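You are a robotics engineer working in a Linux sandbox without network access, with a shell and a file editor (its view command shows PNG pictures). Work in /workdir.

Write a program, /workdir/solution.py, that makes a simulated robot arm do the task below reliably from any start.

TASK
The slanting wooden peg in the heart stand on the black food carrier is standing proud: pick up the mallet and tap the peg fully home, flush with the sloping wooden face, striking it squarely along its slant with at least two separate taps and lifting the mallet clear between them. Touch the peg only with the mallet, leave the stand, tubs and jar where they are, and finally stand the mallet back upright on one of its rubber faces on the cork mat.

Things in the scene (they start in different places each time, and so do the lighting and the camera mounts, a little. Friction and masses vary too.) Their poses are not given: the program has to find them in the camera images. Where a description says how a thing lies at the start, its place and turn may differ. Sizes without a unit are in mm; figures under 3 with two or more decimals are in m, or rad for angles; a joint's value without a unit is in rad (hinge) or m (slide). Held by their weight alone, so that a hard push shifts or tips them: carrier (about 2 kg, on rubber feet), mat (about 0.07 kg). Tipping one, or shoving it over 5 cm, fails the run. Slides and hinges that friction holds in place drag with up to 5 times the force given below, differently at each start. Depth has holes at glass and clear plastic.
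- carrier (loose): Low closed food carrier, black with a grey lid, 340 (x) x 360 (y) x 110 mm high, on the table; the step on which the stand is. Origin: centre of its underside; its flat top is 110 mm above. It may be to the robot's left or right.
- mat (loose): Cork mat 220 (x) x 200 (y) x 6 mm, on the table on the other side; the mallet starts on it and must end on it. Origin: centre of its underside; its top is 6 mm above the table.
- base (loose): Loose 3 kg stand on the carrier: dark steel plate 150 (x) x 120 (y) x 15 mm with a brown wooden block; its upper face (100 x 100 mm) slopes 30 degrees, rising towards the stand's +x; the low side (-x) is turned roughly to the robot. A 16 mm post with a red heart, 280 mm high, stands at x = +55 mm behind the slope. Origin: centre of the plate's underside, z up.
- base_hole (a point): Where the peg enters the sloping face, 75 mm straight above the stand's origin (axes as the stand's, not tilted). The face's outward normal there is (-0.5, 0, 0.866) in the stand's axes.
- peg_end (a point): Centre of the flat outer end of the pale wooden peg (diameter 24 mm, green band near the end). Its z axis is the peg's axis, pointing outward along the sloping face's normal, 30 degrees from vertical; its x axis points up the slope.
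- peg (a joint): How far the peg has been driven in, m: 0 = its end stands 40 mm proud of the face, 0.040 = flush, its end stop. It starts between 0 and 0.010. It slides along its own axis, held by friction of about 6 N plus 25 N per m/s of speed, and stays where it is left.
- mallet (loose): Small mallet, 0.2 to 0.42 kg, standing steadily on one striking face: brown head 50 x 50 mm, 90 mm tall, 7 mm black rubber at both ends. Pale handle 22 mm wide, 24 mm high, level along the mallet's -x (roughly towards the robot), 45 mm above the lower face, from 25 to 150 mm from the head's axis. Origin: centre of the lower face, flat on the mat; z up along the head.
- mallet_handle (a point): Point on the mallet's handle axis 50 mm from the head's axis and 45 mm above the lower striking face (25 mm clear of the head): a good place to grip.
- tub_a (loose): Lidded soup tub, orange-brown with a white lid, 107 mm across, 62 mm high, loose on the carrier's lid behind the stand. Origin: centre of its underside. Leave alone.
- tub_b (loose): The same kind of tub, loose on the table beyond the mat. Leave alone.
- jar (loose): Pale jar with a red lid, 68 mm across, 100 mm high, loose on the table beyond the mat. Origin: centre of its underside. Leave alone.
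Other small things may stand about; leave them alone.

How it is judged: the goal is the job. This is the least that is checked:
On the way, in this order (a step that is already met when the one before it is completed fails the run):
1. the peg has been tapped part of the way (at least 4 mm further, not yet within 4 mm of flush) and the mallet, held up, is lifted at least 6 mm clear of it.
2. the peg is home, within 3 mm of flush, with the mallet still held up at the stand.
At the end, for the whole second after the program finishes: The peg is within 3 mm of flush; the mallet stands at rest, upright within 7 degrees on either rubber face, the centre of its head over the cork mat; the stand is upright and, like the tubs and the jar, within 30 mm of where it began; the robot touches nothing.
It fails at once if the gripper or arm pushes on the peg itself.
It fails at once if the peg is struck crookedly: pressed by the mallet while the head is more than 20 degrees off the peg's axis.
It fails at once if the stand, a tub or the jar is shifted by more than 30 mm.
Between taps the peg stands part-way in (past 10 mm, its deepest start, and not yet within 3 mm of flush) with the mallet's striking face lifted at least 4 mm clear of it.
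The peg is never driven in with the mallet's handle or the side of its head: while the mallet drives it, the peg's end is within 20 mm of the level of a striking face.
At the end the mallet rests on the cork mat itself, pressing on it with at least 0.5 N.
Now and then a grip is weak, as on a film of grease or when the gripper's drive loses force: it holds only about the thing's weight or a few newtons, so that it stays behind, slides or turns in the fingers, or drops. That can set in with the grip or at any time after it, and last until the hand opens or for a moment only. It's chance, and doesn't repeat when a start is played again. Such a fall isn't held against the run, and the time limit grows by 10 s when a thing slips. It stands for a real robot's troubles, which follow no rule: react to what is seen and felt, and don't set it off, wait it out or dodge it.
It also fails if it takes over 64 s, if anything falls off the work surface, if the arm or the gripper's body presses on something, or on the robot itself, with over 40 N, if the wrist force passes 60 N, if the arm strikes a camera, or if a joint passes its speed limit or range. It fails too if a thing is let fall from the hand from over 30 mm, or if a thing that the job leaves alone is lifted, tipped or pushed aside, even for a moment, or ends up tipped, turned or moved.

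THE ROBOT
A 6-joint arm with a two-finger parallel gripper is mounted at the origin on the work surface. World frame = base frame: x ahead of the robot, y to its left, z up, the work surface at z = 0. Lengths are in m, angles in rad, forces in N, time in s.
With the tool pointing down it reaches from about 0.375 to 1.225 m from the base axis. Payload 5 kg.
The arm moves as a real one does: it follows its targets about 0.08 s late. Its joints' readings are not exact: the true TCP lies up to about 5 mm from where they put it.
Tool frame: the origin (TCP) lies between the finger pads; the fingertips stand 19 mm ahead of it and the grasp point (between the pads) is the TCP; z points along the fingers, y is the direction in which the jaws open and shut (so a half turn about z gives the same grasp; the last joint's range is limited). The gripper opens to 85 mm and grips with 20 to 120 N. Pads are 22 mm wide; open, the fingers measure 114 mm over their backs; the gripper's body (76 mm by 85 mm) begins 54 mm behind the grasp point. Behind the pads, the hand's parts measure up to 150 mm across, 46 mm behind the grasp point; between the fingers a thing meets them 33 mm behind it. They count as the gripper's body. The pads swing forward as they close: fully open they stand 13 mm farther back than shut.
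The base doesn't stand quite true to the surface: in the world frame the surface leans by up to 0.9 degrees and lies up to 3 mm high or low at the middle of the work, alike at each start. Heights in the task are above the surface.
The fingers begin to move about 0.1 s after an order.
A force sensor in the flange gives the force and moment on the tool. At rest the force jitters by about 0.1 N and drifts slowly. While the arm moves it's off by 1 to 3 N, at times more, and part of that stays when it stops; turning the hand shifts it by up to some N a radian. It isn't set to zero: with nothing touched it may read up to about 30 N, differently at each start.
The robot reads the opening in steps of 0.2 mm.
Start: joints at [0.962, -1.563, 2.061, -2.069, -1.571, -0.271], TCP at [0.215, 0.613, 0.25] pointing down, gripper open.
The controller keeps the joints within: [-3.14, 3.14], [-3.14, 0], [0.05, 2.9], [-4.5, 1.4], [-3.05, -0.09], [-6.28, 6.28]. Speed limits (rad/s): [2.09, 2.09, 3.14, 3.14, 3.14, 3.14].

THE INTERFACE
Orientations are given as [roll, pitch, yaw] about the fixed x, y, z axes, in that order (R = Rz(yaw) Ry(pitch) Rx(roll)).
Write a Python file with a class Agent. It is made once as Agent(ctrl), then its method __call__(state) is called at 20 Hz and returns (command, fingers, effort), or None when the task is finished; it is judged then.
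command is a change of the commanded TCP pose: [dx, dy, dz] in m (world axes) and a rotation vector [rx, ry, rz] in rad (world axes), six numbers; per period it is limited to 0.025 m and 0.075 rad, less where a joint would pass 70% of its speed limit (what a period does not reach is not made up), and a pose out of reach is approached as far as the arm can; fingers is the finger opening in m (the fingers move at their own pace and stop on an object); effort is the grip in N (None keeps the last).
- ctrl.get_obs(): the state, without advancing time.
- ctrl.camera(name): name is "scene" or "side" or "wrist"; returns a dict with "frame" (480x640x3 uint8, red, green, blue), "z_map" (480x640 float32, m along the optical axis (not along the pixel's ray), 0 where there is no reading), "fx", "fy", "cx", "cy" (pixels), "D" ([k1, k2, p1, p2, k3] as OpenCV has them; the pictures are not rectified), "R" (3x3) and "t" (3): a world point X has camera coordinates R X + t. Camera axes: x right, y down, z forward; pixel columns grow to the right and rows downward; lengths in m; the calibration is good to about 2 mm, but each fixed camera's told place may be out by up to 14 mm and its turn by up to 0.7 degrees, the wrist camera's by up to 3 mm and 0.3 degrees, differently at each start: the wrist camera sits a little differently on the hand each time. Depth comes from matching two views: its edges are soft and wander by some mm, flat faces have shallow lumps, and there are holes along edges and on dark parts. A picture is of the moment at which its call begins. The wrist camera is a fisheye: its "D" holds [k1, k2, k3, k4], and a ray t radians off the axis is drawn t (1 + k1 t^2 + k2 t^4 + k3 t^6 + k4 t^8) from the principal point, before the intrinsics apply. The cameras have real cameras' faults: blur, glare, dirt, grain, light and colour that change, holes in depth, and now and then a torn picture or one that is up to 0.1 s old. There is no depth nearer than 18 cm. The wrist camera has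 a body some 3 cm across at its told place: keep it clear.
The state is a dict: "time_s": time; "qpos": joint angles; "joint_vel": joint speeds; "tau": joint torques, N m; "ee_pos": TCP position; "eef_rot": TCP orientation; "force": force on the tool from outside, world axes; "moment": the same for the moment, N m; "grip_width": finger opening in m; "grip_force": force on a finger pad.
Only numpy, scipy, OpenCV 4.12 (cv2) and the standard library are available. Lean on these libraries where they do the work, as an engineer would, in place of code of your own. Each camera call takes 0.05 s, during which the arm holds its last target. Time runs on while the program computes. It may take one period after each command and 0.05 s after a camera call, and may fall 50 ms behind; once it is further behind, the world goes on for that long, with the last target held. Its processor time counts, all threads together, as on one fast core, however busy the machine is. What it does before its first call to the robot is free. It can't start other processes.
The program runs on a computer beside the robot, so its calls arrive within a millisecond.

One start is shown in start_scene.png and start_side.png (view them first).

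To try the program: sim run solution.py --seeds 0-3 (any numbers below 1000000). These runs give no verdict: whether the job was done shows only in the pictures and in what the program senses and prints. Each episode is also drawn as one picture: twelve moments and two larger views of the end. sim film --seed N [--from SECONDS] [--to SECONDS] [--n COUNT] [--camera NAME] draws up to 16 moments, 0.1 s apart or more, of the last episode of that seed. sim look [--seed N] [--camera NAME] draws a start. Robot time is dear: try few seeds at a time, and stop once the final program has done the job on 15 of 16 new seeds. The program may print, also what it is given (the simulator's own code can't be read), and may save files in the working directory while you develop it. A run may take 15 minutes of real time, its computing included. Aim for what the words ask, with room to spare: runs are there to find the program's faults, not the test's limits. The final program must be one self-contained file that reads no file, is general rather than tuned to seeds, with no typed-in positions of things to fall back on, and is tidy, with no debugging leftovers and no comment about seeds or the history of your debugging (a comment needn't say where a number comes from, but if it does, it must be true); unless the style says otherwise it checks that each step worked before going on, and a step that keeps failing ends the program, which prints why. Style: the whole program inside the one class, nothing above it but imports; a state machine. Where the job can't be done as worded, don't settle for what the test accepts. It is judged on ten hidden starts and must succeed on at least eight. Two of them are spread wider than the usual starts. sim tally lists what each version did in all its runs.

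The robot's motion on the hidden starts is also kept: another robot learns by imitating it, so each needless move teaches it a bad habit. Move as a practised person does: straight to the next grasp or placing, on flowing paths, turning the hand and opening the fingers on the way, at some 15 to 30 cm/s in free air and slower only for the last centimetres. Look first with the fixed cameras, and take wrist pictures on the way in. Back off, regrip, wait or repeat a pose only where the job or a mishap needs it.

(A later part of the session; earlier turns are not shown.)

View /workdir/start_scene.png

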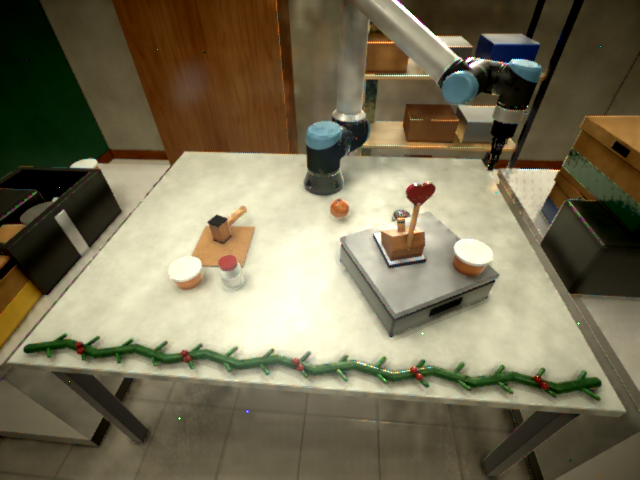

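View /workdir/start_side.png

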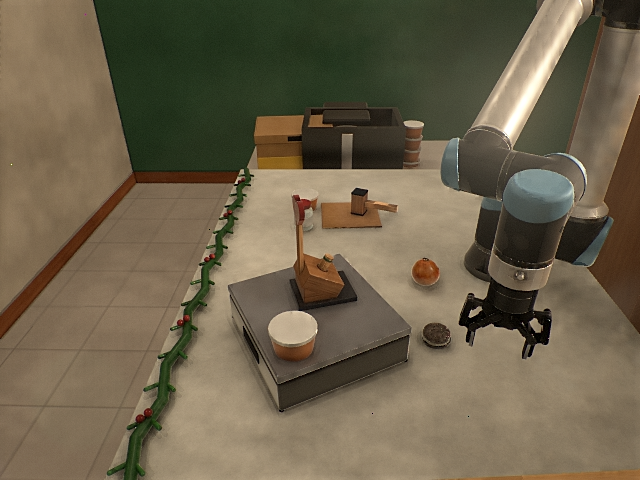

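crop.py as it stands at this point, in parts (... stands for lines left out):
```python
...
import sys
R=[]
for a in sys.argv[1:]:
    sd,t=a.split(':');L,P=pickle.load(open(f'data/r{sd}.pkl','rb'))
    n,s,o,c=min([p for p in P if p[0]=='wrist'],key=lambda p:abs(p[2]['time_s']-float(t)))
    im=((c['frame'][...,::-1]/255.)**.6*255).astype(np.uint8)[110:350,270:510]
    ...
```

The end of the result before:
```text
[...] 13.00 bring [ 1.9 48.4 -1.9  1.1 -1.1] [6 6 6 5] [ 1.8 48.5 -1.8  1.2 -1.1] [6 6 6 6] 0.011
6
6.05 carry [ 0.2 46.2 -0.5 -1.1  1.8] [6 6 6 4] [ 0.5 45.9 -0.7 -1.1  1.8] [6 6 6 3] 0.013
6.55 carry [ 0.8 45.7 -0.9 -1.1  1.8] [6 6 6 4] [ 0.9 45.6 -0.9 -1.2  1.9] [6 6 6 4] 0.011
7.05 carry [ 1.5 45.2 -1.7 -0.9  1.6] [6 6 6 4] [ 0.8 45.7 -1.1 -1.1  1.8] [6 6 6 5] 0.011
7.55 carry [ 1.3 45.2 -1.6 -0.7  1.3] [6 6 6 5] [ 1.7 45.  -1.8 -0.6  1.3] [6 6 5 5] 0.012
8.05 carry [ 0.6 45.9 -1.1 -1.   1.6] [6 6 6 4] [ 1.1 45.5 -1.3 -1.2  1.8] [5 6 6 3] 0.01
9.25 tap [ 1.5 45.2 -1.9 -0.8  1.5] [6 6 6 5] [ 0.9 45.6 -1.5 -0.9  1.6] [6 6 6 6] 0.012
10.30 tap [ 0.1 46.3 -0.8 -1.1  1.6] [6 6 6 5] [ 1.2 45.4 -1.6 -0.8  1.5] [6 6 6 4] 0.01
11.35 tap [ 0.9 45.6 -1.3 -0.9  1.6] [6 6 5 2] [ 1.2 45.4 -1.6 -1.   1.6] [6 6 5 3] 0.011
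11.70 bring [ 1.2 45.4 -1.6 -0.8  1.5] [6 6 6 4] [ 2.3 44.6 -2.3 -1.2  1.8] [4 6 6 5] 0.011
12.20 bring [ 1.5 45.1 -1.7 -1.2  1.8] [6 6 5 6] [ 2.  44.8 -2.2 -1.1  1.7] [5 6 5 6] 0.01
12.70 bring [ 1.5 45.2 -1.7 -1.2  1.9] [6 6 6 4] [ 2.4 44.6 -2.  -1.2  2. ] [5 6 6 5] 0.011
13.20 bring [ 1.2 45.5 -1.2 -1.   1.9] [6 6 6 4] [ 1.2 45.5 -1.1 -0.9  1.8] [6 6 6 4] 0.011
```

```bash
cd /workdir; cp solution.py v1.py; cat > solution.py <<'E'
import itertools

import cv2
import numpy as np
from scipy import ndimage
from scipy.optimize import least_squares
from scipy.spatial import cKDTree
from scipy.spatial.transform import Rotation


class Agent:
    """Taps the slanting peg home with the mallet and stands the mallet back on the mat.

    Each state is a generator: it yields one TCP target per period and returns the next state's name.

        survey > reach > grasp > carry > tap (repeated) > bring_back > set_down > withdraw

    After a mishap: inspect (look at the stand again), search (find a lost mallet) and fetch (pick a
    fallen mallet up by its head). A mallet that has turned in the fingers is set down and gripped anew.

    Upright things have poses [x, y, z, yaw], with the origin in the middle of their underside.
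    """

    ENTRIES = dict(survey=4, reach=6, grasp=6, carry=8, inspect=3, tap=18, bring_back=8,
                   set_down=7, withdraw=7, search=10, fetch=3)

    DT = 0.05
    UP = np.array([0.0, 0.0, 1.0])
    SPEED, ACCEL, TURN_RATE = 0.28, 0.7, 0.75
    JOINT_SPEED = 0.6 * np.array([2.09, 2.09, 3.14, 3.14, 3.14, 3.14])
    TCP_LENGTH = 0.27                # wrist to TCP
    CRUISE = 0.30                    # TCP height that carries the mallet over the carrier's load

    SLOPE = np.radians(30)
    LID, MAT, HOLE, POST = 0.11, 0.006, 0.075, 0.055
    HEAD = np.array([0.025, 0.025, 0.045])       # half sizes
    HANDLE = np.array([0.0625, 0.011, 0.012])    # half sizes
    HANDLE_AT = np.array([-0.0875, 0.0, 0.0])    # from the head's centre

    GRIP_AT, EFFORT, OPEN = 0.048, 120.0, 0.056
    BITE, LIFT = 0.0105, 0.016       # most the peg is driven by a tap; clearance between taps

    def __init__(self, ctrl):
        self.ctrl = ctrl
        self.state, self.action, self.trouble = "survey", None, "no reason noted"
        self.entries = dict.fromkeys(self.ENTRIES, 0)
        self.obs = self.pos = self.rot = None
        self.fingers = self.OPEN
        self.rays, self.mount, self.last_picture = {}, None, -1.0
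        self.table = self.carrier = self.stand = self.mallet = self.mat = self.home_yaw = None
        self.sightings = []          # wrist camera fixes taken on the present move
        self.hold = self.held = self.pinch = self.checked_width = None
        self.slips = 0
        self.proud, self.drag, self.peg_home = 0.04, None, False
        self.skin, self.skin_normal, self.on_head = self.mallet_surface()

    def __call__(self, state):
        self.obs = state
        if self.pos is None:
            self.pos, self.rot = self.measured()
        while self.state:
            if self.action is None:
                self.entries[self.state] += 1
                if self.entries[self.state] > self.ENTRIES[self.state]:
                    print(f"Giving up: '{self.state}' keeps failing ({self.trouble}).")
                    return None
                self.action = getattr(self, self.state)()
            try:
                return self.step_towards(*next(self.action)), self.fingers, self.EFFORT
            except StopIteration as end:
                self.state, self.action = end.value, None
        return None

    def mishap(self, why, next_state):
        self.trouble = why
        print(f"{self.obs['time_s']:.1f} s, {self.state}: {why}; next: {next_state}.")
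        return next_state

    # ------------------------------------------------------------------ states

    def survey(self):
        """Find the stand and the mallet roughly, with the fixed cameras."""
        for name in ("scene", "side"):
            P, solid = self.cloud(name, self.ctrl.camera(name), levelled=True)
            if self.stand is None:
                self.stand = self.find_stand(P, solid)
                self.carrier = max(self.blobs(P[np.abs(P[:, 2] - self.LID) < 0.006]), key=len, default=None)
            if self.mallet is None:
                self.mallet = self.find_upright(P)
            if self.stand is not None and self.mallet is not None:
                break
        else:
            yield from self.pause(2)
            return self.mishap("the stand or the mallet is not in sight", "survey")
        pic = self.ctrl.camera("wrist")
        self.cloud("wrist", pic)
        self.mount = pic["R"] @ self.rot.as_matrix(), pic["R"] @ self.pos + pic["t"]
        self.mat, self.home_yaw = self.mallet[:3].copy(), self.mallet[3]
        self.sightings = []
        return "reach"

    def reach(self):
        """Go to the handle, fixing the mallet's pose with the wrist camera on the way down."""
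        self.fingers = self.OPEN
        grip, rot = self.grip_pose()
        vias = [grip + 0.06 * self.UP]
        if self.apart(self.pos, grip) > 0.06:
            over = grip + rot.apply([-0.02, 0, 0])
            over[2] = max(0.25, grip[2] + 0.13)
            vias = self.lane(self.pos, over) + vias

        def watch():
            height = self.obs["ee_pos"][2] - self.mallet[2]
            if height < 0.14 and not self.sightings:
                return self.mishap("the wrist camera does not find the mallet", "search")
            if height > 0.16 and len(self.sightings) < 2 and self.apart(self.obs["ee_pos"], grip) < 0.11 and self.due():
                self.sight_mallet(self.wrist_picture())

        return (yield from self.travel(vias, self.grip_pose, watch, tail=0.09)) or "grasp"

    def grasp(self):
        if not (yield from self.close_on(2 * self.HANDLE[1])):
            return self.mishap("the fingers have no firm hold of the handle", "search")
        self.set_hold(np.array([0.0, self.GRIP_AT, 0.0, 0.0, 0.0]))
        self.slips, self.sightings = 0, []
        return "bring_back" if self.peg_home else "carry"

    def carry(self):
        """Bring the mallet square in front of the peg, fixing the stand's pose on the way."""
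        def goal():
            return self.strike_pose(self.proud + self.LIFT)

        start, over = self.pos, self.strike_pose(0.115)[0]
        rise = self.climb(start, over)
        lifted = not rise

        def watch():
            nonlocal lifted
            look = len(self.sightings) < 2 and self.stand_in_view() and self.due()
            first = not lifted and self.obs["ee_pos"][2] > start[2] + 0.025
            lifted = lifted or first
            if self.dropped():
                return self.mishap("the mallet is gone from the fingers", "search")
            if look or first or self.grip_stirred():
                pic = self.wrist_picture()
                if not self.hold_is_good(pic):
                    return self.mishap("the mallet has turned in the fingers", "bring_back")
                if look and self.sight_stand(pic):
                    self.stand, self.proud = self.stand_fix()
            if not self.sightings and np.linalg.norm(self.pos - over) < 0.04:
                return self.mishap("the wrist camera has not seen the peg", "inspect")

        vias = rise + self.lane(rise[-1] if rise else start, over)
        cut_short = yield from self.travel(vias, goal, watch, head=0.07 if rise else 0.0, tail=0.03)
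        if cut_short:
            return cut_short
        if not self.hold_is_good(self.wrist_picture()):
            return self.mishap("the mallet has turned in the fingers", "bring_back")
        return "tap"

    def inspect(self):
        """Move aside so that the mallet's head does not hide the peg, and look."""
        rot = self.hand(self.stand[3])
        spots = [np.r_[self.stand[:2], self.CRUISE + 0.01] + rot.apply([-0.13, y, 0]) for y in (-0.2, 0.2)]
        spots.sort(key=lambda p: -np.hypot(p[0], p[1]))
        yield from self.travel([], lambda: (spots[(self.entries["inspect"] - 1) % 2], rot))
        self.sightings = []
        if not self.sight_stand(self.wrist_picture()):
            return self.mishap("the peg is still not seen", "inspect")
        self.stand, self.proud = self.stand_fix()
        return "carry"

    def tap(self):
        """One tap along the peg's axis and a lift clear of it. The last tap goes on until it feels the stop."""
        taps_left = max(1, int(np.ceil(self.proud / self.BITE)))
        aim = max(self.proud * (taps_left - 1) / taps_left, 0.001)
        axis, rest = self.peg_axis(), self.obs["force"]
        hard = 40.0 if self.drag is None else min(40.0, self.drag + 6.0)
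        gaps, forces = [], []

        def feel():
            gaps.append(self.face_gap())
            forces.append((self.obs["force"] - rest) @ axis)
            early = forces[-1] > 5.0 and gaps[-1] > aim + self.BITE + 0.004
            return early or forces[-1] > hard or self.dropped()

        stopped = yield from self.swing(*self.strike_pose(aim), 0.35, feel)
        if taps_left == 1 and not stopped:
            stopped = yield from self.creep(-axis, 0.014, 0.006, feel)
        if stopped:
            self.pos = self.pos + axis * max(0.0, (self.obs["ee_pos"] - self.pos) @ axis)
            aim = gaps[-1]
        if taps_left == 1 and aim < 0.003 and max(forces) > 5.0 and not self.dropped():
            self.proud, self.peg_home, self.sightings = 0.0, True, []
            return "bring_back"

        yield from self.swing(*self.strike_pose(min(aim, self.proud) + self.LIFT + 0.002), 0.3, lambda: feel() and False)
        slips = self.slips
        if self.dropped():
            return self.mishap("the mallet is gone from the fingers", "search")
        if not self.hold_is_good(self.wrist_picture()):
            return self.mishap("the mallet has turned in the fingers", "bring_back")
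        if max(forces) < 5.0:
            return self.mishap("the tap met too little resistance", "bring_back")
        if self.slips == slips:
            self.proud = min(gaps) if not stopped else max(min(gaps), 0.004)
            self.drag = max(forces) if not stopped or self.drag is None else self.drag + 3.0
        else:
            yield from self.swing(*self.strike_pose(self.proud + self.LIFT), 0.3)
        return "tap"

    def bring_back(self):
        """Carry the mallet to just above the mat; on leaving the stand, see that the peg is flush."""
        self.sightings = []
        vias, start = [], self.pos
        if self.apart(start, self.stand) < 0.14 and start[2] < self.CRUISE:
            vias = [start + self.peg_axis() * (self.CRUISE - start[2]) / self.peg_axis()[2]]
        if self.hold is None and self.pinch is None:
            yield from self.travel([], lambda: (vias[0] if vias else self.pos, self.rot))
            vias, start = [], self.pos
            if not self.dropped():
                self.recover_hold(self.wrist_picture())

        def goal():
            return self.standing_pose(0.003 if self.slips < 3 else 0.012)

        end = goal()[0]
        if self.apart(start, end) > 0.12:
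            vias = vias or self.climb(start, end)
            down = self.climb(end, start)[::-1]
            vias += self.lane(vias[-1] if vias else start, down[0]) + down[1:]
        else:
            vias = [np.r_[p[:2], max(start[2], end[2] + 0.06)] for p in (start, end)]
        last_check = False

        def watch():
            nonlocal last_check
            if self.dropped():
                return self.mishap("the mallet is gone from the fingers", "search")
            if self.pinch is not None:
                return None
            look = self.peg_home and self.proud == 0.0 and self.stand_in_view() and self.due()
            near = not last_check and np.linalg.norm(self.pos - end) < 0.10
            last_check = last_check or near
            if look or near or self.grip_stirred():
                pic = self.wrist_picture()
                good = self.hold_is_good(pic)
                if self.hold is None:
                    return self.mishap("the mallet has swung in the fingers", "bring_back")
                if look and self.sight_stand(pic):
                    stand, proud = self.stand_fix()
                    if self.sightings[-1][4] < 0.0028:
                        self.proud = 1e-4
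                    elif len(self.sightings) > 1:
                        self.stand, self.proud, self.peg_home = stand, proud, False
                        return self.mishap("the peg still stands proud", "carry" if good else "bring_back")

        cut_short = yield from self.travel(vias, goal, watch, head=0.05, tail=0.08, blocked="set_down")
        return cut_short or "set_down"

    def set_down(self):
        """Lower the mallet until the mat takes its weight, and let go."""
        rest = self.obs["force"][2]
        depth = np.clip(self.pos[2] - self.standing_pose(-0.006)[0][2], 0.0, 0.05)
        if (yield from self.creep(-self.UP, 0.02, depth, lambda: self.obs["force"][2] - rest > 4.0)):
            self.pos = np.r_[self.pos[:2], self.obs["ee_pos"][2]]
        self.fingers = self.OPEN if self.pinch is None else 0.085
        for _ in range(20):
            if self.obs["grip_width"] > self.fingers - 0.018:
                return "withdraw"
            yield self.pos, self.rot
        return self.mishap("the fingers do not open", "set_down")

    def withdraw(self):
        """Draw the hand clear and see that the mallet stands on the mat."""
        self.hold = self.held = self.pinch = None
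        self.mallet = np.r_[self.mat, self.home_yaw]
        grip, rot = self.grip_pose()
        back = self.pos - self.rot.apply([0, 0, 0.06])
        yield from self.travel([back], lambda: (grip + 0.13 * self.UP, rot), head=0.05)
        self.sightings = []
        if not any(self.sight_mallet(self.wrist_picture()) for _ in range(2)):
            return self.mishap("the mallet is not seen standing on the mat", "search")
        return None if self.peg_home and self.mallet_on_mat() else "reach"

    def search(self):
        """Look for the mallet, however it lies, and choose how to pick it up."""
        self.hold = self.held = self.pinch = None
        self.fingers = 0.085
        yield from self.pause(3)
        self.pos, self.rot = self.measured()
        for spot, rot in self.lookouts():
            back = self.pos - self.rot.apply([0, 0, np.clip(spot[2] - self.pos[2], 0.0, 0.06)])
            far = self.apart(back, spot) > 0.12
            vias = [back] + (self.climb(back, spot) + self.lane(np.r_[back[:2], spot[2]], spot)[:-1] if far else [])
            yield from self.travel(vias, lambda: (spot, rot), head=np.linalg.norm(back - self.pos))
            pic = self.wrist_picture()
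            P, _ = self.cloud("wrist", pic, levelled=True)
            self.find_mat(P)
            found = self.find_fallen(P, -pic["t"] @ pic["R"])
            if found:
                break
        else:
            return self.mishap("the mallet is nowhere to be seen", "search")

        turn, centre = found
        P = P[self.mallet_gap(turn.inv().apply(P - centre)) > 0.008]
        P[:, 2] += self.floor(P)
        centre[2] += self.floor(centre)
        axes = turn.as_matrix()
        if abs(axes[2, 2]) > np.cos(np.radians(6)):
            self.mallet = np.r_[centre - self.HEAD[2] * self.UP, np.arctan2(axes[1, 0], axes[0, 0])]
            self.sightings = [self.mallet]
            if self.peg_home and self.mallet_on_mat():
                return None
            if self.crowding(P, *self.grip_pose(), self.OPEN) < 1.0:
                return "reach"
        self.pinch = self.plan_pinch(P, turn, centre)
        return "fetch" if self.pinch else self.mishap("there is no room to grip the mallet", "search")

    def fetch(self):
        """Take the mallet by the end of its head, so that it can be stood upright on the mat."""
        grip, rot, self.held = self.pinch
        back = grip - rot.apply([0, 0, 0.09])
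        over = np.r_[back[:2], max(0.27, back[2] + 0.05)]
        cut_short = yield from self.travel(self.lane(self.pos, over) + [back], lambda: (grip, rot), tail=0.15)
        if cut_short:
            return cut_short
        if not (yield from self.close_on(2 * self.HEAD[0])):
            return self.mishap("the fingers have no firm hold of the head", "search")
        top = np.r_[grip[:2], max(self.CRUISE, grip[2] + 0.15)]
        yield from self.travel([], lambda: (top, rot))
        self.slips = 3
        return "bring_back"

    # ------------------------------------------------------------------ poses

    @staticmethod
    def hand(yaw, tilt=0.0):
        """The tool pointing down, its camera side towards `yaw`, its fingers swung that way by `tilt`."""
        return Rotation.from_euler("ZYX", [yaw, -tilt, np.pi])

    @staticmethod
    def apart(a, b):
        return np.hypot(a[0] - b[0], a[1] - b[1])

    def measured(self):
        return np.array(self.obs["ee_pos"]), Rotation.from_euler("xyz", self.obs["eef_rot"])

    def grip_pose(self):
        rot = self.hand(self.mallet[3])
        return self.mallet[:3] + rot.apply([-self.GRIP_AT, 0, -self.HEAD[2]]), rot

    def tool_pose(self, face, turn):
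        """The TCP pose that puts the held mallet's lower face at `face`, the mallet's axes being `turn`."""
        held_turn, held_centre = self.held
        rot = turn * held_turn.inv()
        return face + turn.apply(self.HEAD[2] * self.UP) - rot.apply(held_centre), rot

    def slope_axes(self):
        return Rotation.from_euler("ZY", [self.stand[3], -self.SLOPE])

    def peg_axis(self):
        return self.slope_axes().apply(self.UP)

    def post(self):
        return self.stand[:2] + self.POST * np.array([np.cos(self.stand[3]), np.sin(self.stand[3])])

    def strike_pose(self, gap):
        """Mallet square to the slope, `gap` above it; the peg meets it a little towards the grip."""
        face = self.stand[:3] + self.HOLE * self.UP + self.slope_axes().apply([0.003, 0, gap])
        return self.tool_pose(face, self.slope_axes())

    def face_gap(self):
        return (self.obs["ee_pos"] - self.strike_pose(0.0)[0]) @ self.peg_axis()

    def standing_pose(self, gap):
        return self.tool_pose(self.mat + gap * self.UP, Rotation.from_euler("z", self.home_yaw))

    def mallet_on_mat(self):
        return self.apart(self.mallet, self.mat) < 0.07 and abs(self.mallet[2] - self.mat[2]) < 0.006

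    def lookouts(self):
        """Hand poses to look for a lost mallet from: where it was lost, then along the way it was carried."""
        front = self.stand[:3] + self.hand(self.stand[3]).apply([-0.13, 0, 0])
        here = front if self.apart(self.pos, self.stand) < 0.16 else self.pos
        yaw = self.stand[3] if here is front else np.arctan2(*self.rot.apply([1, 0, 0])[1::-1])
        low = self.apart(here, self.mat) < 0.15 and self.pos[2] < 0.22
        middle = self.lane(front, self.mat)[0]
        views = [(here, 0.24 if low else 0.33, yaw, 0.0), (here, 0.33, yaw, -0.45),
                 (middle, 0.33, np.arctan2(middle[1], middle[0]), -0.2),
                 (self.mat, 0.33, self.home_yaw, -0.2), (front, 0.33, self.stand[3], -0.1)]
        return [(np.r_[p[:2], z], self.hand(a, tilt)) for p, z, a, tilt in views]

    def crowding(self, P, pos, rot, opening):
        """How badly the open hand at a pose fits among the points P and the heart; below 1 it is free."""
        heart = [np.r_[self.post(), z] + self.hand(self.stand[3]).apply([0, y, 0])
                 for z in np.arange(0.2, 0.4, 0.01) for y in ((-0.04, 0, 0.04) if z > 0.32 else (0,))]
        x, y, z = np.abs(Q := rot.inv().apply(np.vstack([P, heart, heart]) - pos)).T
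        behind = -Q[:, 2]
        fingers = (x < 0.015) & (y > opening / 2 - 0.012) & (y < opening / 2 + 0.018) & (behind > -0.02) & (behind < 0.1)
        links = (x < 0.024) & (y < 0.078) & (behind > 0.028) & (behind < 0.15)
        body = (np.hypot(x, y) < np.where(behind > 0.13, 0.075, 0.05)) & (behind > 0.05) & (behind < 0.35)
        camera = np.linalg.norm(Q + self.mount[1] @ self.mount[0], axis=1) < 0.035
        return (fingers | links | body | camera).sum() / 4

    def plan_pinch(self, P, turn, centre):
        """Choose a grip on one end of the head that suits both the way the mallet lies and standing it up."""
        best, least = None, np.inf
        upright = Rotation.from_euler("z", self.home_yaw)
        for flip, side, lean in itertools.product((0, 180), (0, 90, 180, 270), (0, 20, -20, 35, -35, 45, -45)):
            lying = turn * Rotation.from_euler("x", flip, degrees=True)
            tool = Rotation.from_euler("ZYX", [side, lean, 180], degrees=True)
            at = Rotation.from_euler("z", side, degrees=True).apply([0.019 * np.sin(np.radians(lean)), 0, 0.037])
            pos, rot = centre + lying.apply(at), lying * tool
            slant = np.arccos(-rot.apply(self.UP)[2])
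            wrist = pos - rot.apply(self.TCP_LENGTH * self.UP)
            if slant > np.radians(58) or np.hypot(*wrist[:2]) < 0.24:
                continue
            crowding = self.crowding(P, pos, rot, 0.085)
            swing = (rot * self.rot.inv()).magnitude() + (upright * tool * rot.inv()).magnitude()
            cost = crowding + 2 * max(slant, np.radians(abs(lean))) + 0.3 * swing
            if crowding < 4 and cost < least:
                best, least = (pos, rot, (tool.inv(), -tool.inv().apply(at))), cost
        return best

    # ------------------------------------------------------------------ motion

    def step_towards(self, pos, rot):
        """The command towards a pose, kept so small that the controller carries it out in full."""
        step = np.r_[pos - self.pos, (rot * self.rot.inv()).as_rotvec()]
        rates = np.linalg.lstsq(self.jacobian(), step / self.DT, rcond=None)[0]
        step /= max(1.0, np.linalg.norm(step[:3]) / 0.02, np.linalg.norm(step[3:]) / 0.07,
                    np.max(np.abs(rates) / self.JOINT_SPEED))
        self.pos, self.rot = self.pos + step[:3], Rotation.from_rotvec(step[3:]) * self.rot
        return step

    def jacobian(self):
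        """From the arm's Denavit-Hartenberg table, which is a UR10e's."""
        links = [(0.1807, 0, 1), (0, -0.6127, 0), (0, -0.57155, 0), (0.17415, 0, 1), (0.11985, 0, -1), (0, 0, 0)]
        origin, axes, columns = np.zeros(3), Rotation.from_euler("z", np.pi), []
        for q, (d, a, twist) in zip(self.obs["qpos"], links):
            z = axes.apply(self.UP)
            columns.append(np.r_[np.cross(z, self.obs["ee_pos"] - origin), z])
            origin = origin + axes.apply([a * np.cos(q), a * np.sin(q), d])
            axes = axes * Rotation.from_euler("ZX", [q, twist * np.pi / 2])
        return np.array(columns).T

    def climb(self, low, towards):
        """Way points from `low` up to cruising height, slanting towards a point as far as the carrier allows."""
        if low[2] > self.CRUISE - 0.05:
            return []
        way = self.apart(low, towards)
        room = np.hypot(*(self.carrier[:, :2] - low[:2]).T).min() - 0.10
        run = np.clip(min(room, 0.3 * way), 0.0, 0.2)
        return [np.r_[low[:2], min(low[2] + 0.11, self.CRUISE - 0.01)],
                np.r_[low[:2] + (towards[:2] - low[:2]) * run / max(way, 1e-6), self.CRUISE]]

    def lane(self, a, b):
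        """Way points from a to b, bowed no more than is needed to keep off the heart and the robot's base."""
        u = np.linspace(0, 1, 30)[:, None]
        side = np.array([a[1] - b[1], b[0] - a[0], 0.0]) / max(self.apart(a, b), 1e-6)

        def cost(bow):
            path = (a + (b - a) * u + side * bow * 4 * u * (1 - u))[:, :2]
            short = 0.0
            for centre, wanted in ((self.post(), 0.19), (np.zeros(2), 0.385)):
                d = np.linalg.norm(path - centre, axis=1)
                short += max(0.0, min(wanted, d[0], d[-1]) - d.min())
            return abs(bow) + 10 * short

        bow = min(np.linspace(-0.2, 0.2, 41), key=cost)
        return [a + (b - a) * k + side * bow * 4.4 * k * (1 - k) for k in (0.5, 0.25, 0.75)[1:]] + [b]

    def travel(self, vias, goal, watch=None, head=0.0, tail=0.0, blocked="search"):
        """Flow through the way points to goal(), which may be corrected on the way.

        The hand turns between the first `head` and the last `tail` metres. Returns None on arrival. If
        watch() names a state, the arm brakes and that is returned; if it bumps into something, `blocked`.
        """
        end, end_rot = goal()
        pts = np.array([self.pos, *vias, end])
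        for _ in range(4):           # round the corners
            d = np.diff(pts, axis=0)
            cut = d * np.minimum(0.25, 0.06 / np.maximum(np.linalg.norm(d, axis=1, keepdims=True), 1e-9))
            pts = np.vstack([pts[:1], np.stack([pts[:-1] + cut, pts[1:] - cut], 1).reshape(-1, 3), pts[-1:]])
        marks = np.r_[0, np.cumsum(np.linalg.norm(np.diff(pts, axis=0), axis=1) + 1e-5)]
        length, start_rot = marks[-1], self.rot
        head, tail = np.array([head, tail]) * min(1.0, 0.7 * length / max(head + tail, 1e-6))
        turn = (end_rot * start_rot.inv()).as_rotvec()
        turning_speed = (length - head - tail) * self.TURN_RATE / max(np.linalg.norm(turn), 1e-6)

        def pose(at):
            u = np.clip((at - head) / (length - head - tail), 0, 1)
            u = u * u * (3 - 2 * u)
            return (np.array([np.interp(at, marks, c) for c in pts.T]) + shift[:3] * u,
                    Rotation.from_rotvec(shift[3:] * u) * Rotation.from_rotvec(turn * u) * start_rot)

        done, speed, shift, verdict, usual = 0.0, 0.0, np.zeros(6), None, self.obs["force"]
        while True:
            if np.linalg.norm(self.obs["force"] - usual) > 22.0 and done > 0.02:
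                yield from self.swing(*pose(max(0.0, done - 0.2 * speed - 0.004)), 0.1)
                yield from self.pause(4)
                return self.mishap("the hand has bumped into something", blocked)
            usual = 0.85 * usual + 0.15 * self.obs["force"]
            verdict = verdict or (watch and watch())
            if verdict:
                speed -= 2.5 * self.ACCEL * self.DT
                if speed <= 0:
                    return verdict
            else:
                most = turning_speed if done < length - tail else self.SPEED
                speed = min(self.SPEED, most, speed + self.ACCEL * self.DT,
                            np.sqrt(0.8 * self.ACCEL * (length - done)) + 0.005)
                new, new_rot = goal()
                error = np.r_[new - end, (new_rot * end_rot.inv()).as_rotvec()] - shift
                shift += error * min(0.35, 0.004 / max(np.linalg.norm(error[:3]), 1e-9),
                                     0.04 / max(np.linalg.norm(error[3:]), 1e-9))
            done = min(length, done + speed * self.DT)
            yield pose(done)
            new, new_rot = goal() if not verdict else pose(done)
            if done >= length and np.linalg.norm(new - self.pos) < 0.0005 and (new_rot * self.rot.inv()).magnitude() < 0.006:
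                return verdict or None

    def swing(self, end, end_rot, time, stop=None):
        """A short, straight stroke. Returns True if stop() ended it early."""
        start, start_rot, steps = self.pos, self.rot, round(time / self.DT)
        turn = (end_rot * start_rot.inv()).as_rotvec()
        for i in range(1, steps + 1):
            u = (1 - np.cos(np.pi * i / steps)) / 2
            yield start + (end - start) * u, Rotation.from_rotvec(turn * u) * start_rot
            if stop and stop():
                return True
        return False

    def creep(self, direction, speed, distance, stop):
        """Feel forward by up to `distance`. Returns True if stop() ended it early."""
        for _ in range(round(distance / speed / self.DT)):
            yield self.pos + direction * speed * self.DT, self.rot
            if stop():
                return True
        return False

    def pause(self, periods):
        for _ in range(periods):
            yield self.pos, self.rot

    # ------------------------------------------------------------------ the grip

    def close_on(self, width):
        """Close the fingers. Returns whether they press firmly on something of that width."""
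        self.fingers = 0.0
        for _ in range(18):
            yield self.pos, self.rot
            if self.obs["grip_force"] > 0.6 * self.EFFORT:
                yield self.pos, self.rot
                self.checked_width = self.obs["grip_width"]
                return abs(self.checked_width - width) < 0.006
        return False

    def dropped(self):
        return self.obs["grip_width"] < (0.015 if self.pinch is None else 0.04)

    def grip_stirred(self):
        """The opening changes a little when the handle moves between the pads."""
        return abs(self.obs["grip_width"] - self.checked_width) > 0.00025 and self.due()

    def set_hold(self, hold):
        """`hold` is the head's place in the hand: [droop, distance along the handle, sag, yaw, side shift]."""
        turn = Rotation.from_euler("ZY", [hold[3], -hold[0]])
        self.hold = hold
        self.held = turn * Rotation.from_euler("x", np.pi), turn.apply([hold[1], 0, hold[2]]) + [0, hold[4], 0]

    def hold_is_good(self, pic):
        """Follow the head in a wrist picture. Returns whether the mallet is still held fit for tapping."""
        self.checked_width = self.obs["grip_width"]
        hold = self.track_head(pic, self.hold)
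        if hold is None:
            hold = self.track_head(self.wrist_picture(), self.hold)
        if hold is None:
            self.hold = None
            return False
        droop, along, sag = (hold - self.hold)[:3]
        if abs(droop) > 0.05 or abs(along) > 0.005 or abs(sag + droop * hold[1]) > 0.003:
            self.slips += 1
            self.set_hold(hold)
        return self.slips < 3 and abs(hold[0]) < 0.2 and 0.036 < hold[1] < 0.07 and abs(hold[2]) < 0.009

    def recover_hold(self, pic):
        """Find the head afresh from its outline: it is too near to have depth, and leaves a blank there."""
        blank = self.blank(pic)
        inside = cv2.distanceTransform(blank, cv2.DIST_L2, 3) - cv2.distanceTransform(1 - blank, cv2.DIST_L2, 3)
        holds = np.mgrid[-0.5:1.3:0.06, 0.03:0.12:0.003, -0.01:0.016:0.005, 0:1, 0:1].reshape(5, -1).T
        uv = self.project(pic, np.vstack([self.rim(6, -1), self.rim(6, 1)[:2]]), holds)
        d = ndimage.map_coordinates(inside, [uv[..., 1], uv[..., 0]], order=0, mode="nearest")
        outline = np.c_[d[:, 0], np.minimum(d[:, 1], d[:, 5])]
        cost = np.minimum(np.abs(outline), 6).mean(1) + 3 * np.maximum(-d, 0).mean((1, 2)) + 30 * np.abs(holds[:, 2])
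        rough = holds[np.argmin(cost)]
        fine = self.track_head(pic, rough)
        self.set_hold(rough if fine is None else fine)
        self.slips += 3

    def track_head(self, pic, hold):
        """Fit the four edges of the head's upper face, starting from `hold`. None if they are not found."""
        image = np.dstack([np.sqrt(pic["frame"], dtype=np.float32), self.blank(pic).astype(np.float32)])
        rim = self.rim(36, -1)
        middles = rim.reshape(4, 6, 6, 3).mean(2)
        for span in (12, 5):
            uv = self.project(pic, rim, hold)[0]
            across = np.gradient(uv, axis=1)[..., ::-1] * [1, -1]
            across /= np.linalg.norm(across, axis=-1, keepdims=True)
            offsets = np.arange(-span - 1, span + 1.1, 0.5)
            probes = (uv[:, :, None] + across[:, :, None] * offsets[:, None]).reshape(144, -1, 2)
            profiles = cv2.remap(image, probes.astype(np.float32), None, cv2.INTER_LINEAR).reshape(24, 6, -1, 4).mean(1)
            contrast = np.linalg.norm(profiles[:, 4:] - profiles[:, :-4], axis=-1)
            seen, across = contrast.max(1) > 0.7, across.reshape(24, 6, 2).mean(1)
            edges = self.project(pic, middles, hold).reshape(24, 2) + across * offsets[2:-2][contrast.argmax(1), None]

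            def misfit(h):
                miss = ((self.project(pic, middles, h).reshape(24, 2) - edges) * across).sum(1)
                return np.r_[miss * seen, h[2:] * [50, 10, 200]]

            fit = least_squares(misfit, hold, loss="cauchy", x_scale=[20, 1, 1, 20, 1], max_nfev=8)
            hold = fit.x
        per_edge = ((np.abs(fit.fun[:24]) < 1.2) & seen).reshape(4, 6).sum(1)
        return hold if per_edge.sum() >= 14 and np.sort(per_edge)[1] >= 3 else None

    def rim(self, count, end):
        """Points on the four edges of the head's upper (-1) or lower (1) face, in the tool's axes."""
        u, w = np.linspace(-0.022, 0.022, count), np.full(count, self.HEAD[0])
        z = np.full(count, end * self.HEAD[2])
        return np.array([np.c_[u, w, z], np.c_[w, -u, z], np.c_[-u, -w, z], np.c_[-w, u, z]])

    def project(self, pic, points, holds):
        """Where the head's points appear in the wrist picture, for each of the holds."""
        droop, along, sag, yaw, side = np.atleast_2d(holds).T[..., None, None]
        x, y, z = points[..., 0] + along, points[..., 1], points[..., 2] + sag
        x, z = x * np.cos(droop) - z * np.sin(droop), x * np.sin(droop) + z * np.cos(droop)
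        C = np.stack([x - yaw * y, y + yaw * x + side, z], -1) @ self.mount[0].T + self.mount[1]
        uv = cv2.fisheye.projectPoints(C.reshape(1, -1, 3), np.zeros(3), np.zeros(3), self.intrinsics(pic), np.array(pic["D"]))[0]
        return uv.reshape(*C.shape[:-1], 2)

    @staticmethod
    def blank(pic):
        return cv2.morphologyEx((pic["z_map"] == 0).astype(np.uint8), cv2.MORPH_OPEN, np.ones((5, 5), np.uint8))

    # ------------------------------------------------------------------ pictures and point clouds

    def due(self):
        return self.obs["time_s"] - self.last_picture > 0.24

    def wrist_picture(self):
        self.last_picture = self.obs["time_s"]
        return self.ctrl.camera("wrist")

    @staticmethod
    def intrinsics(pic):
        return np.array([[pic["fx"], 0, pic["cx"]], [0, pic["fy"], pic["cy"]], [0, 0, 1]])

    def cloud(self, name, pic, levelled=False):
        """World points over the table, and which of them are solid rather than smears along depth edges.

        If `levelled`, the table's plane is fitted and z is the height above it.
        """
        step, lens = (2, cv2.fisheye) if name == "wrist" else (1, cv2)
        if name not in self.rays:
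            uv = np.mgrid[0:480:step, 0:640:step][::-1].transpose(1, 2, 0).astype(float)
            xy = lens.undistortPoints(uv.reshape(-1, 1, 2), self.intrinsics(pic), np.array(pic["D"])).reshape(uv.shape)
            self.rays[name] = np.dstack([xy, np.ones(xy.shape[:2])]).astype(np.float32)
        z = pic["z_map"][::step, ::step]
        C = self.rays[name] * z[..., None]
        normal = np.cross(np.gradient(C, axis=0), np.gradient(C, axis=1))
        nc, nn, cc = (np.einsum("ijk,ijk->ij", a, b) for a, b in ((normal, C), (normal, normal), (C, C)))
        P, solid = (C[z > 0] - pic["t"]) @ pic["R"], (nc ** 2 > 0.06 * nn * cc)[z > 0]
        radius = np.hypot(P[:, 0], P[:, 1])
        keep = (radius > 0.2) & (radius < 1.1) & (P[:, 0] > 0.1) & (np.abs(P[:, 1]) < 0.8) & (np.abs(P[:, 2] - 0.2) < 0.25)
        P, solid = P[keep], solid[keep]
        if levelled:
            low = P[np.abs(P[:, 2]) < 0.04]
            low = low[::len(low) // 3000 + 1]
            A, on = np.c_[low[:, :2], np.ones(len(low))], np.ones(len(low), bool)
            for band in (0.015, 0.008, 0.005, 0.004, 0.003, 0.003):
                self.table = np.linalg.lstsq(A[on], low[on, 2], rcond=None)[0]
                on = np.abs(low[:, 2] - A @ self.table) < band
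            P[:, 2] -= self.floor(P)
        return P, solid

    def floor(self, P):
        return P[..., :2] @ self.table[:2] + self.table[2]

    @staticmethod
    def around(P, centre, radius, low, high):
        P = P[(P[:, 2] > low) & (P[:, 2] < high)]
        return P[np.hypot(*(P[:, :2] - centre[:2]).T) < radius]

    @staticmethod
    def blobs(P):
        """Split points into the groups that hang together, seen from above."""
        if not len(P):
            return []
        i, j = ((P[:, :2] - P[:, :2].min(0)) / 0.008).astype(int).T
        grid = np.zeros((i.max() + 1, j.max() + 1), np.uint8)
        grid[i, j] = 1
        labels = cv2.connectedComponents(cv2.dilate(grid, np.ones((2, 2), np.uint8)))[1][i, j]
        return [P[labels == k] for k in np.flatnonzero(np.bincount(labels) >= 15)]

    @staticmethod
    def local(P, pose):
        c, s = np.cos(pose[3]), np.sin(pose[3])
        return (P - pose[:3]) @ np.array([[c, -s, 0], [s, c, 0], [0, 0, 1]])

    # ------------------------------------------------------------------ finding the stand

    def on_slope(self, Q):
        """Distance up the slope and height above it, of points in the stand's axes."""
        c, s = np.cos(self.SLOPE), np.sin(self.SLOPE)
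        return c * Q[:, 0] + s * (Q[:, 2] - self.HOLE), c * (Q[:, 2] - self.HOLE) - s * Q[:, 0]

    def stand_gap(self, P, pose):
        """Signed distance to the stand's block, plate and post, and to the lid under them."""
        Q = self.local(P, pose)
        (x, y, z), (along, out) = Q.T, self.on_slope(Q)
        block = np.maximum.reduce([np.abs(x - 0.005) - 0.048, np.abs(y) - 0.05, out, along - 0.05])
        plate = np.maximum.reduce([np.abs(x) - 0.075, np.abs(y) - 0.06, z - 0.015])
        return np.minimum.reduce([block, plate, np.hypot(x - self.POST, y) - 0.008, z])

    def fit_stand(self, P, pose, scale):
        """The pose that best fits the points near the model, and the share of them that it explains."""
        P = P[self.stand_gap(P, pose) < 5 * scale]
        if len(P) < 50:
            return pose, 0.0
        P = P[::len(P) // 500 + 1]
        fit = least_squares(lambda p: self.stand_gap(P, p), pose, loss="cauchy", f_scale=scale,
                            x_scale=[1, 1, 1, 15], max_nfev=8)
        return fit.x, np.mean(np.abs(fit.fun) < 1.5 * scale)

    def find_stand(self, P, solid):
        """The heart gives the post's place; the block beside it gives the turn."""
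        best, best_share = None, 0.7
        for blob in self.blobs(P[(P[:, 2] > 0.30) & (P[:, 2] < 0.42)]):
            post = np.median(blob, axis=0)
            near = self.around(P[solid], post, 0.125, 0.135, 0.30)
            if np.ptp(blob[:, :2], axis=0).max() > 0.15 or len(near) < 100:
                continue
            poses = [np.r_[post[0] - self.POST * np.cos(a), post[1] - self.POST * np.sin(a), self.LID, a]
                     for a in np.arctan2(post[1], post[0]) + np.arange(-1.4, 1.41, 0.1)]
            pose = min(poses, key=lambda p: np.minimum(np.abs(self.stand_gap(near, p)), 0.012).sum())
            pose, share = self.fit_stand(near, pose, 0.004)
            if share > best_share:
                best, best_share = np.r_[pose[:2], self.LID, pose[3]], share
        return best

    def stand_in_view(self):
        """From nearer by, the held mallet hides the peg."""
        return self.obs["ee_pos"][2] > 0.25 and 0.16 < self.apart(self.obs["ee_pos"], self.stand) < 0.32

    def sight_stand(self, pic):
        """Note the stand's pose and how proud the peg stands, if a wrist picture shows both."""
        P, solid = self.cloud("wrist", pic)
        near = self.around(P[solid], self.stand, 0.11, 0.09, 0.30)
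        pose, _ = self.fit_stand(near, self.stand, 0.008)
        pose, share = self.fit_stand(near, pose, 0.0015)
        Q = self.local(self.around(P, pose, 0.08, 0.14, 0.26), pose)
        along, out = self.on_slope(Q)
        face = (np.abs(out) < 0.003) & (np.abs(along) < 0.05) & (np.abs(Q[:, 1]) < 0.05)
        peg = out[(np.hypot(along, Q[:, 1]) < 0.009) & (out > -0.005) & (out < 0.046)]
        if share < 0.75 or face.sum() < 180 or len(peg) < 5:
            return False
        self.sightings.append(np.r_[pose, np.percentile(peg, 65)])
        return True

    def stand_fix(self):
        fixes = np.array(self.sightings)
        return fixes[:, :4].mean(0), fixes[:, 4].max()

    # ------------------------------------------------------------------ finding the mallet and the mat

    def mallet_gap(self, Q):
        """Signed distance to the mallet, of points in its axes, taken from the head's centre."""
        d = np.array([np.abs(Q) - self.HEAD, np.abs(Q - self.HANDLE_AT) - self.HANDLE])
        return (np.linalg.norm(np.maximum(d, 0), axis=-1) + np.minimum(d.max(-1), 0)).min(0)

    def mallet_surface(self):
        """Points spread over the mallet, their outward normals, and which of them are on the head."""
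        rows = []
        for centre, half, is_head in ((np.zeros(3), self.HEAD, 1), (self.HANDLE_AT, self.HANDLE, 0)):
            counts = np.ceil(half / 0.007).astype(int)
            for axis, sign in itertools.product(range(3), (-1, 1)):
                ticks = [np.linspace(-h, h, 2 * n + 1)[1::2] for h, n in zip(half, counts)]
                ticks[axis] = [sign * half[axis]]
                rows += [np.r_[centre + p, sign * np.eye(3)[axis], is_head] for p in itertools.product(*ticks)]
        rows = np.array(rows)
        rows = rows[self.mallet_gap(rows[:, :3] + 0.002 * rows[:, 3:6]) > 0.001]
        return rows[:, :3], rows[:, 3:6], rows[:, 6] > 0

    def find_upright(self, P):
        """A small top at the head's height, with a narrow bar at the handle's height running from it."""
        best, best_cover = None, 12
        for blob in self.blobs(P[(P[:, 2] > 0.08) & (P[:, 2] < 0.125)]):
            if np.ptp(blob[:, :2], axis=0).max() > 0.11:
                continue
            head = np.median(blob[blob[:, 2] >= np.percentile(blob[:, 2], 40)], axis=0)
            near = self.around(P, head, 0.16, 0.04, 0.072)
            for yaw in np.arctan2(head[1], head[0]) + np.arange(-1.9, 1.9, 0.06):
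                pose = np.r_[head[:2], self.MAT, yaw]
                x, y, _ = self.local(near, pose).T
                on = (np.abs(y) < 0.014) & (x < -0.04)
                beside = (np.abs(np.abs(y) - 0.04) < 0.012) & (x < -0.06)
                cover = len(set(x[on] // 0.005)) - len(set(x[beside] // 0.005)) + 2 * on.sum() / (len(near) + 1)
                if cover > best_cover:
                    best, best_cover = pose, cover
        return best

    def centre_upright(self, P, pose):
        """Centre the pose on the tops of the head and the handle. None unless both lie as they should."""
        for _ in range(2):
            Q = self.local(self.around(P, pose, 0.17, pose[2] + 0.04, pose[2] + 0.11), pose)
            x, y, z = Q.T
            head = Q[(np.abs(x) < 0.04) & (np.abs(y) < 0.04) & (np.abs(z - 0.09) < 0.005)]
            handle = Q[(x < -0.035) & (np.abs(y) < 0.022) & (np.abs(z - 0.057) < 0.004)]
            if len(head) < 40 or len(handle) < 40:
                return None
            low, high = np.percentile(head[:, :2], [2, 98], axis=0)
            centre, bar = (low + high) / 2, handle[:, :2].mean(0)
            slope = np.polyfit(np.r_[handle[:, 0], np.full(len(handle), centre[0])],
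                               np.r_[handle[:, 1], np.full(len(handle), centre[1])], 1)[0]
            shift = [centre[0], bar[1] + slope * (centre[0] - bar[0]), np.median(handle[:, 2]) - 0.057]
            pose = pose + np.r_[Rotation.from_euler("z", pose[3]).apply(shift), np.arctan(slope)]
        return pose if np.all(np.abs(high - low - 0.047) < 0.009) else None

    def sight_mallet(self, pic):
        """Note the standing mallet's pose, and the mat's place, if a wrist picture shows them."""
        P, _ = self.cloud("wrist", pic, levelled=True)
        pose = self.find_upright(self.around(P, self.mallet, 0.22, 0.02, 0.13))
        pose = None if pose is None else self.centre_upright(P, pose)
        if pose is None:
            return False
        pose[2] += self.floor(pose)
        self.sightings.append(pose)
        self.mallet = pose
        self.find_mat(P)
        return True

    def find_mat(self, P):
        """The middle of the patch that lies at the mat's height above the table."""
        near = self.around(P, self.mat, 0.28, -0.004, 0.010)
        ticks = np.linspace(-0.28, 0.28, 57)
        counts, sums = (np.histogram2d(*(near[:, :2] - self.mat[:2]).T, bins=[ticks, ticks], weights=w)[0]
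                        for w in (None, near[:, 2]))
        vote = np.sign(sums - counts * self.MAT / 2)
        score = ndimage.gaussian_filter(np.where(counts > 0, vote, -0.2), 6, mode="constant", cval=-1.0)
        if score.max() > 0.25:
            middle = self.mat[:2] + ticks[np.array(np.unravel_index(score.argmax(), score.shape))] + 0.005
            self.mat = np.r_[middle, self.floor(middle) + self.MAT]

    def find_fallen(self, P, eye):
        """The mallet's axes and its head's centre, in any attitude, from a levelled wrist cloud; or None."""
        P = self.around(P, eye, 0.42, 0.014, 0.30)
        stand = np.r_[self.stand[:2], self.LID, self.stand[3]]
        known = (np.abs(P[:, 2] - self.LID) < 0.005) | ((P[:, 2] > self.LID) & (self.stand_gap(P, stand) < 0.005))
        P = P[~known]
        if len(P) < 100:
            return None

        cell, corner = 0.006, P.min(0) - 0.02
        empty = np.ones(((P.max(0) + 0.02 - corner) / cell).astype(int) + 1, bool)
        empty[tuple(((P - corner) / cell).astype(int).T)] = False
        field = np.minimum(ndimage.distance_transform_edt(empty) * cell, 0.018)
        seeds = P[np.unique((P // 0.015).astype(int), axis=0, return_index=True)[1]]
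        guesses = []
        for angles in itertools.product(range(0, 360, 12), (-25, 0, 25, 55, 90), (0, 45, 90, 135)):
            turn = Rotation.from_euler("ZYX", angles, degrees=True)
            skin, upward = turn.apply(self.skin), turn.apply(self.skin_normal)[:, 2] > 0.5
            head, handle = (skin[upward & part] for part in (self.on_head, ~self.on_head))
            probes = np.vstack([part[np.linspace(0, len(part) - 1, 9).astype(int)] for part in (head, handle)])
            centres = seeds - head.mean(0)
            cells = ((centres[:, None] + probes - corner) / cell).astype(int).clip(0, np.array(field.shape) - 1)
            cost = field[cells[..., 0], cells[..., 1], cells[..., 2]].mean(1)
            guesses.append((cost.min(), turn, centres[cost.argmin()]))

        tree, best, best_score = cKDTree(P), None, 0.5
        for _, turn, centre in sorted(guesses, key=lambda g: g[0])[:14]:
            for scale in (0.005, 0.0015):
                near = P[self.mallet_gap(turn.inv().apply(P - centre)) < 4 * scale + 0.004]
                Q = turn.inv().apply(near[::len(near) // 400 + 1] - centre) if len(near) > 30 else self.skin
                fit = least_squares(lambda p: self.mallet_gap(Rotation.from_rotvec(-p[3:]).apply(Q - p[:3])), np.zeros(6),
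                                    loss="cauchy", f_scale=scale, x_scale=[0.005] * 3 + [0.08] * 3, max_nfev=12)
                turn, centre = turn * Rotation.from_rotvec(fit.x[3:]), centre + turn.apply(fit.x[:3])
            skin = turn.apply(self.skin) + centre
            sight = (eye - skin) / np.linalg.norm(eye - skin, axis=1, keepdims=True)
            shown = np.maximum((turn.apply(self.skin_normal) * sight).sum(1) - 0.2, 1e-9)
            seen = tree.query(skin)[0] < 0.005
            score = np.mean(np.abs(fit.fun) < 0.003) * np.prod([np.average(seen[part], weights=shown[part])
                                                                for part in (self.on_head, ~self.on_head)])
            if score > best_score:
                best, best_score = (turn, centre), score
        return best
E
cat > wrap.py <<'E'

import pickle as _pk, time as _tm, os as _os
_Base = Agent
class Agent(_Base):
    def __init__(s, ctrl):
        s._f = open('data/last.pkl', 'wb')
        class C:
            def get_obs(_): return ctrl.get_obs()
            def camera(_, n):
                o = ctrl.get_obs(); p = ctrl.camera(n); _pk.dump(('P', (n, s.state, o, p)), s._f); return p
        _Base.__init__(s, C())
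    def _t(s): return f"{s.obs['time_s']:.2f}"
    def sight_mallet(s, pic):
        r = _Base.sight_mallet(s, pic); print(s._t(), 'mallet', r, s.mallet.round(4).tolist(), 'mat', s.mat.round(4).tolist()); return r
    def sight_stand(s, pic):
        r = _Base.sight_stand(s, pic); print(s._t(), 'stand', r and s.sightings[-1].round(4).tolist()); return r
    def track_head(s, pic, h):
        r = _Base.track_head(s, pic, h)
        if r is None or abs(r[0]) > .045 or abs(r[1]-.048) > .004 or abs(r[2]) > .004: print(s._t(), 'hold', None if r is None else (r*[57.3,1e3,1e3,57.3,1e3]).round(1).tolist())
        return r
    def find_fallen(s, P, eye):
        r = _Base.find_fallen(s, P, eye); print(s._t(), 'fallen', r and (r[0].as_euler('ZYX', degrees=True).round(0), r[1].round(3))); return r
    def __call__(s, st):
        t = _tm.process_time(); a = s.state
        try: r = _Base.__call__(s, st)
        except Exception:
            import traceback; print(traceback.format_exc()); r = None
        _pk.dump(('L', (s.state, st, s.pos, s.rot.as_matrix(), s.fingers, _tm.process_time() - t, s.stand)), s._f); s._f.flush()
        if r is None: print('END', s._t(), 'peg_home', s.peg_home, 'drag', s.drag and round(s.drag,1), {k: v for k, v in s.entries.items() if v})
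        return r
E
cat > ld.py <<'E'
import pickle
def load(sd):
    f=open(f'data/r{sd}.pkl','rb');L=[];P=[]
    while True:
        try:k,v=pickle.load(f)
        except Exception:break
        if k=='L':L.append(v)
        elif k=='P':P.append(v)
        else:return k,v
    return L,P
E
sed -i "s/L,P=pickle.load(open(f'data\/r{\([a-z.0-9]*\(\[1\]\)\?\)}.pkl','rb'))/L,P=__import__('ld').load(\1)/" lg.py wp.py crop.py sm.py; grep -n "ld'" *.py
cat > t4.py <<'E'
import ld,time,numpy as np
from solution import *
np.set_printoptions(suppress=True,precision=4)
for sd in [0,1,2,3,4,6,7]:
    L,P=ld.load(sd);a=Agent(None);a.stand=L[-1][6];print(sd)
    for n,s,o,c in P:
        if n=='scene':
            Q,_=a.cloud(n,c,True);a.mallet=a.find_upright(Q);a.mat=a.mallet[:3].copy()
        if n=='wrist' and s=='reach':
            t=time.time();r=a.sight_mallet(c);t=time.time()-t
            Q,_=a.cloud(n,c,True);t1=time.time();f=a.find_fallen(Q,-c['t']@c['R']);t1=time.time()-t1
            print(o['ee_pos'][2].round(2),r,a.mallet,a.mat,round(t,3),f and (f[0].as_euler('ZYX').round(3),f[1]),round(t1,2))
E
OMP_NUM_THREADS=1 python3 t4.py
```

```text
crop.py:5:    sd,t=a.split(':');L,P=__import__('ld').load(sd)
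lg.py:4:L,P=__import__('ld').load(sys.argv[1])
sm.py:4:    L,P=__import__('ld').load(s)
wp.py:3:L,P=__import__('ld').load(sys.argv[1])
wrap.py:19:        if r is None or abs(r[0]) > .045 or abs(r[1]-.048) > .004 or abs(r[2]) > .004: print(s._t(), 'hold', None if r is None else (r*[57.3,1e3,1e3,57.3,1e3]).round(1).tolist())
0
0.26 True [ 0.4923 -0.1734  0.002  -0.4831] [ 0.4796 -0.116   0.0032] 0.02 (array([-0.475, -0.   ,  0.002]), array([ 0.4923, -0.1753,  0.0507])) 0.5
0.25 True [ 0.4932 -0.1734  0.0028 -0.4747] [ 0.4846 -0.121   0.0036] 0.015 (array([-0.466, -0.002,  0.008]), array([ 0.4935, -0.1747,  0.0509])) 0.53
0.22 True [ 0.4936 -0.174   0.0033 -0.4748] [ 0.4796 -0.126   0.0041] 0.017 (array([-0.485, -0.001, -0.002]), array([ 0.4919, -0.1752,  0.0508])) 0.5
0.16 True [ 0.4931 -0.1742  0.0036 -0.4757] [ 0.4846 -0.121   0.0045] 0.016 (array([-0.484, -0.   , -0.003]), array([ 0.4933, -0.1757,  0.0507])) 0.42
1
0.28 True [0.6206 0.3528 0.0026 0.0878] [0.5627 0.3138 0.0035] 0.018 (array([ 0.092, -0.002,  0.001]), array([0.6217, 0.351 , 0.0511])) 0.41
0.26 True [0.6215 0.3531 0.0027 0.0905] [0.5577 0.3188 0.0037] 0.014 (array([ 0.093, -0.001,  0.007]), array([0.622 , 0.352 , 0.0508])) 0.42
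0.23 True [0.6214 0.3533 0.0029 0.0876] [0.5627 0.3138 0.0039] 0.014 (array([ 0.099, -0.002,  0.007]), array([0.6216, 0.3525, 0.051 ])) 0.43
0.17 True [0.6216 0.3534 0.0034 0.0934] [0.5677 0.3088 0.0041] 0.013 (array([ 0.065, -0.001,  0.002]), array([0.6231, 0.3511, 0.0509])) 0.42
2
0.26 True [ 0.6652 -0.1277  0.0011  0.0529] [ 0.5789 -0.1121  0.0022] 0.023 (array([ 0.064, -0.002,  0.01 ]), array([ 0.6663, -0.1291,  0.0511])) 0.55
0.25 True [ 0.6671 -0.127   0.0011  0.0572] [ 0.5839 -0.1171  0.0023] 0.015 (array([0.062, 0.   , 0.01 ]), array([ 0.6676, -0.1288,  0.0508])) 0.55
0.23 True [ 0.6669 -0.1274  0.0012  0.0483] [ 0.5789 -0.1121  0.0024] 0.015 (array([ 0.051, -0.   , -0.001]), array([ 0.6676, -0.1292,  0.0509])) 0.51
0.17 True [ 0.6671 -0.1272  0.0015  0.0552] [ 0.5939 -0.1171  0.0025] 0.015 (array([ 0.053, -0.001,  0.003]), array([ 0.6666, -0.1291,  0.0509])) 0.47
3
0.27 True [ 0.5995  0.3064  0.0021 -0.609 ] [0.5437 0.3075 0.0025] 0.021 (array([-0.606, -0.002, -0.005]), array([0.5993, 0.305 , 0.0515])) 0.39
0.26 True [ 0.5987  0.3075  0.0023 -0.6011] [0.5387 0.3025 0.0028] 0.015 (array([-0.607, -0.002, -0.001]), array([0.599 , 0.3049, 0.0514])) 0.44
0.25 True [ 0.6003  0.3084  0.0024 -0.5885] [0.5437 0.3075 0.0029] 0.015 (array([-0.603,  0.   ,  0.01 ]), array([0.5989, 0.3059, 0.0512])) 0.45
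0.22 True [ 0.6001  0.3079  0.0026 -0.5947] [0.5387 0.3025 0.0033] 0.014 (array([-0.608, -0.004,  0.002]), array([0.5995, 0.3052, 0.0514])) 0.46
0.17 True [ 0.5993  0.3068  0.0032 -0.6065] [0.5437 0.2975 0.0035] 0.015 (array([-0.612, -0.002, -0.001]), array([0.5978, 0.306 , 0.0515])) 0.42
4
0.26 True [ 0.6014 -0.2588 -0.0017  0.1171] [ 0.5307 -0.303  -0.0007] 0.019 (array([ 0.13 , -0.002,  0.003]), array([ 0.6012, -0.2606,  0.0511])) 0.56
0.25 True [ 0.6015 -0.2588 -0.0012  0.1191] [ 0.5257 -0.308  -0.0003] 0.014 (array([ 0.129, -0.002,  0.007]), array([ 0.6021, -0.2602,  0.0511])) 0.55
0.22 True [ 0.6017 -0.2592 -0.0008  0.1147] [ 0.5407 -0.313  -0.0002] 0.015 (array([ 0.127, -0.003,  0.001]), array([ 0.601 , -0.2601,  0.0511])) 0.55
0.17 True [ 0.6011 -0.259  -0.0004  0.1266] [ 0.5557 -0.318   0.    ] 0.013 (array([ 0.134, -0.003, -0.006]), array([ 0.6016, -0.2602,  0.0512])) 0.51
6
0.26 True [ 0.5664 -0.1642  0.0029 -0.0486] [ 0.5571 -0.1017  0.0036] 0.02 (array([-0.041, -0.005,  0.003]), array([ 0.5654, -0.1658,  0.0512])) 0.52
0.25 True [ 0.5662 -0.1645  0.0032 -0.052 ] [ 0.5621 -0.1067  0.0038] 0.017 (array([-0.039, -0.005,  0.002]), array([ 0.5655, -0.1654,  0.0511])) 0.54
0.22 True [ 0.5665 -0.1642  0.0036 -0.0428] [ 0.5571 -0.1017  0.0043] 0.016 (array([-0.025, -0.003, -0.006]), array([ 0.5648, -0.1642,  0.0511])) 0.54
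0.17 True [ 0.5668 -0.1644  0.0041 -0.0419] [ 0.5621 -0.1067  0.0046] 0.014 (array([-0.036, -0.002,  0.012]), array([ 0.5679, -0.1655,  0.051 ])) 0.49
7
0.28 True [ 0.4798  0.2119  0.0035 -0.0196] [0.4089 0.1721 0.0048] 0.022 (array([ 0.004, -0.002,  0.012]), array([0.4801, 0.2111, 0.0509])) 0.42
0.26 True [ 0.4796  0.2134  0.0032 -0.004 ] [0.4239 0.1671 0.0043] 0.017 (array([0.002, 0.001, 0.002]), array([0.4807, 0.2118, 0.0508])) 0.44
0.23 True [ 0.48    0.2133  0.0032 -0.0038] [0.4189 0.1621 0.0043] 0.017 (array([ 0.002, -0.002, -0.003]), array([0.4812, 0.2123, 0.0509])) 0.47
0.18 True [0.4797 0.2135 0.0036 0.001 ] [0.4339 0.1571 0.0044] 0.015 (array([ 0.006, -0.002,  0.008]), array([0.4815, 0.2126, 0.0511])) 0.43
```

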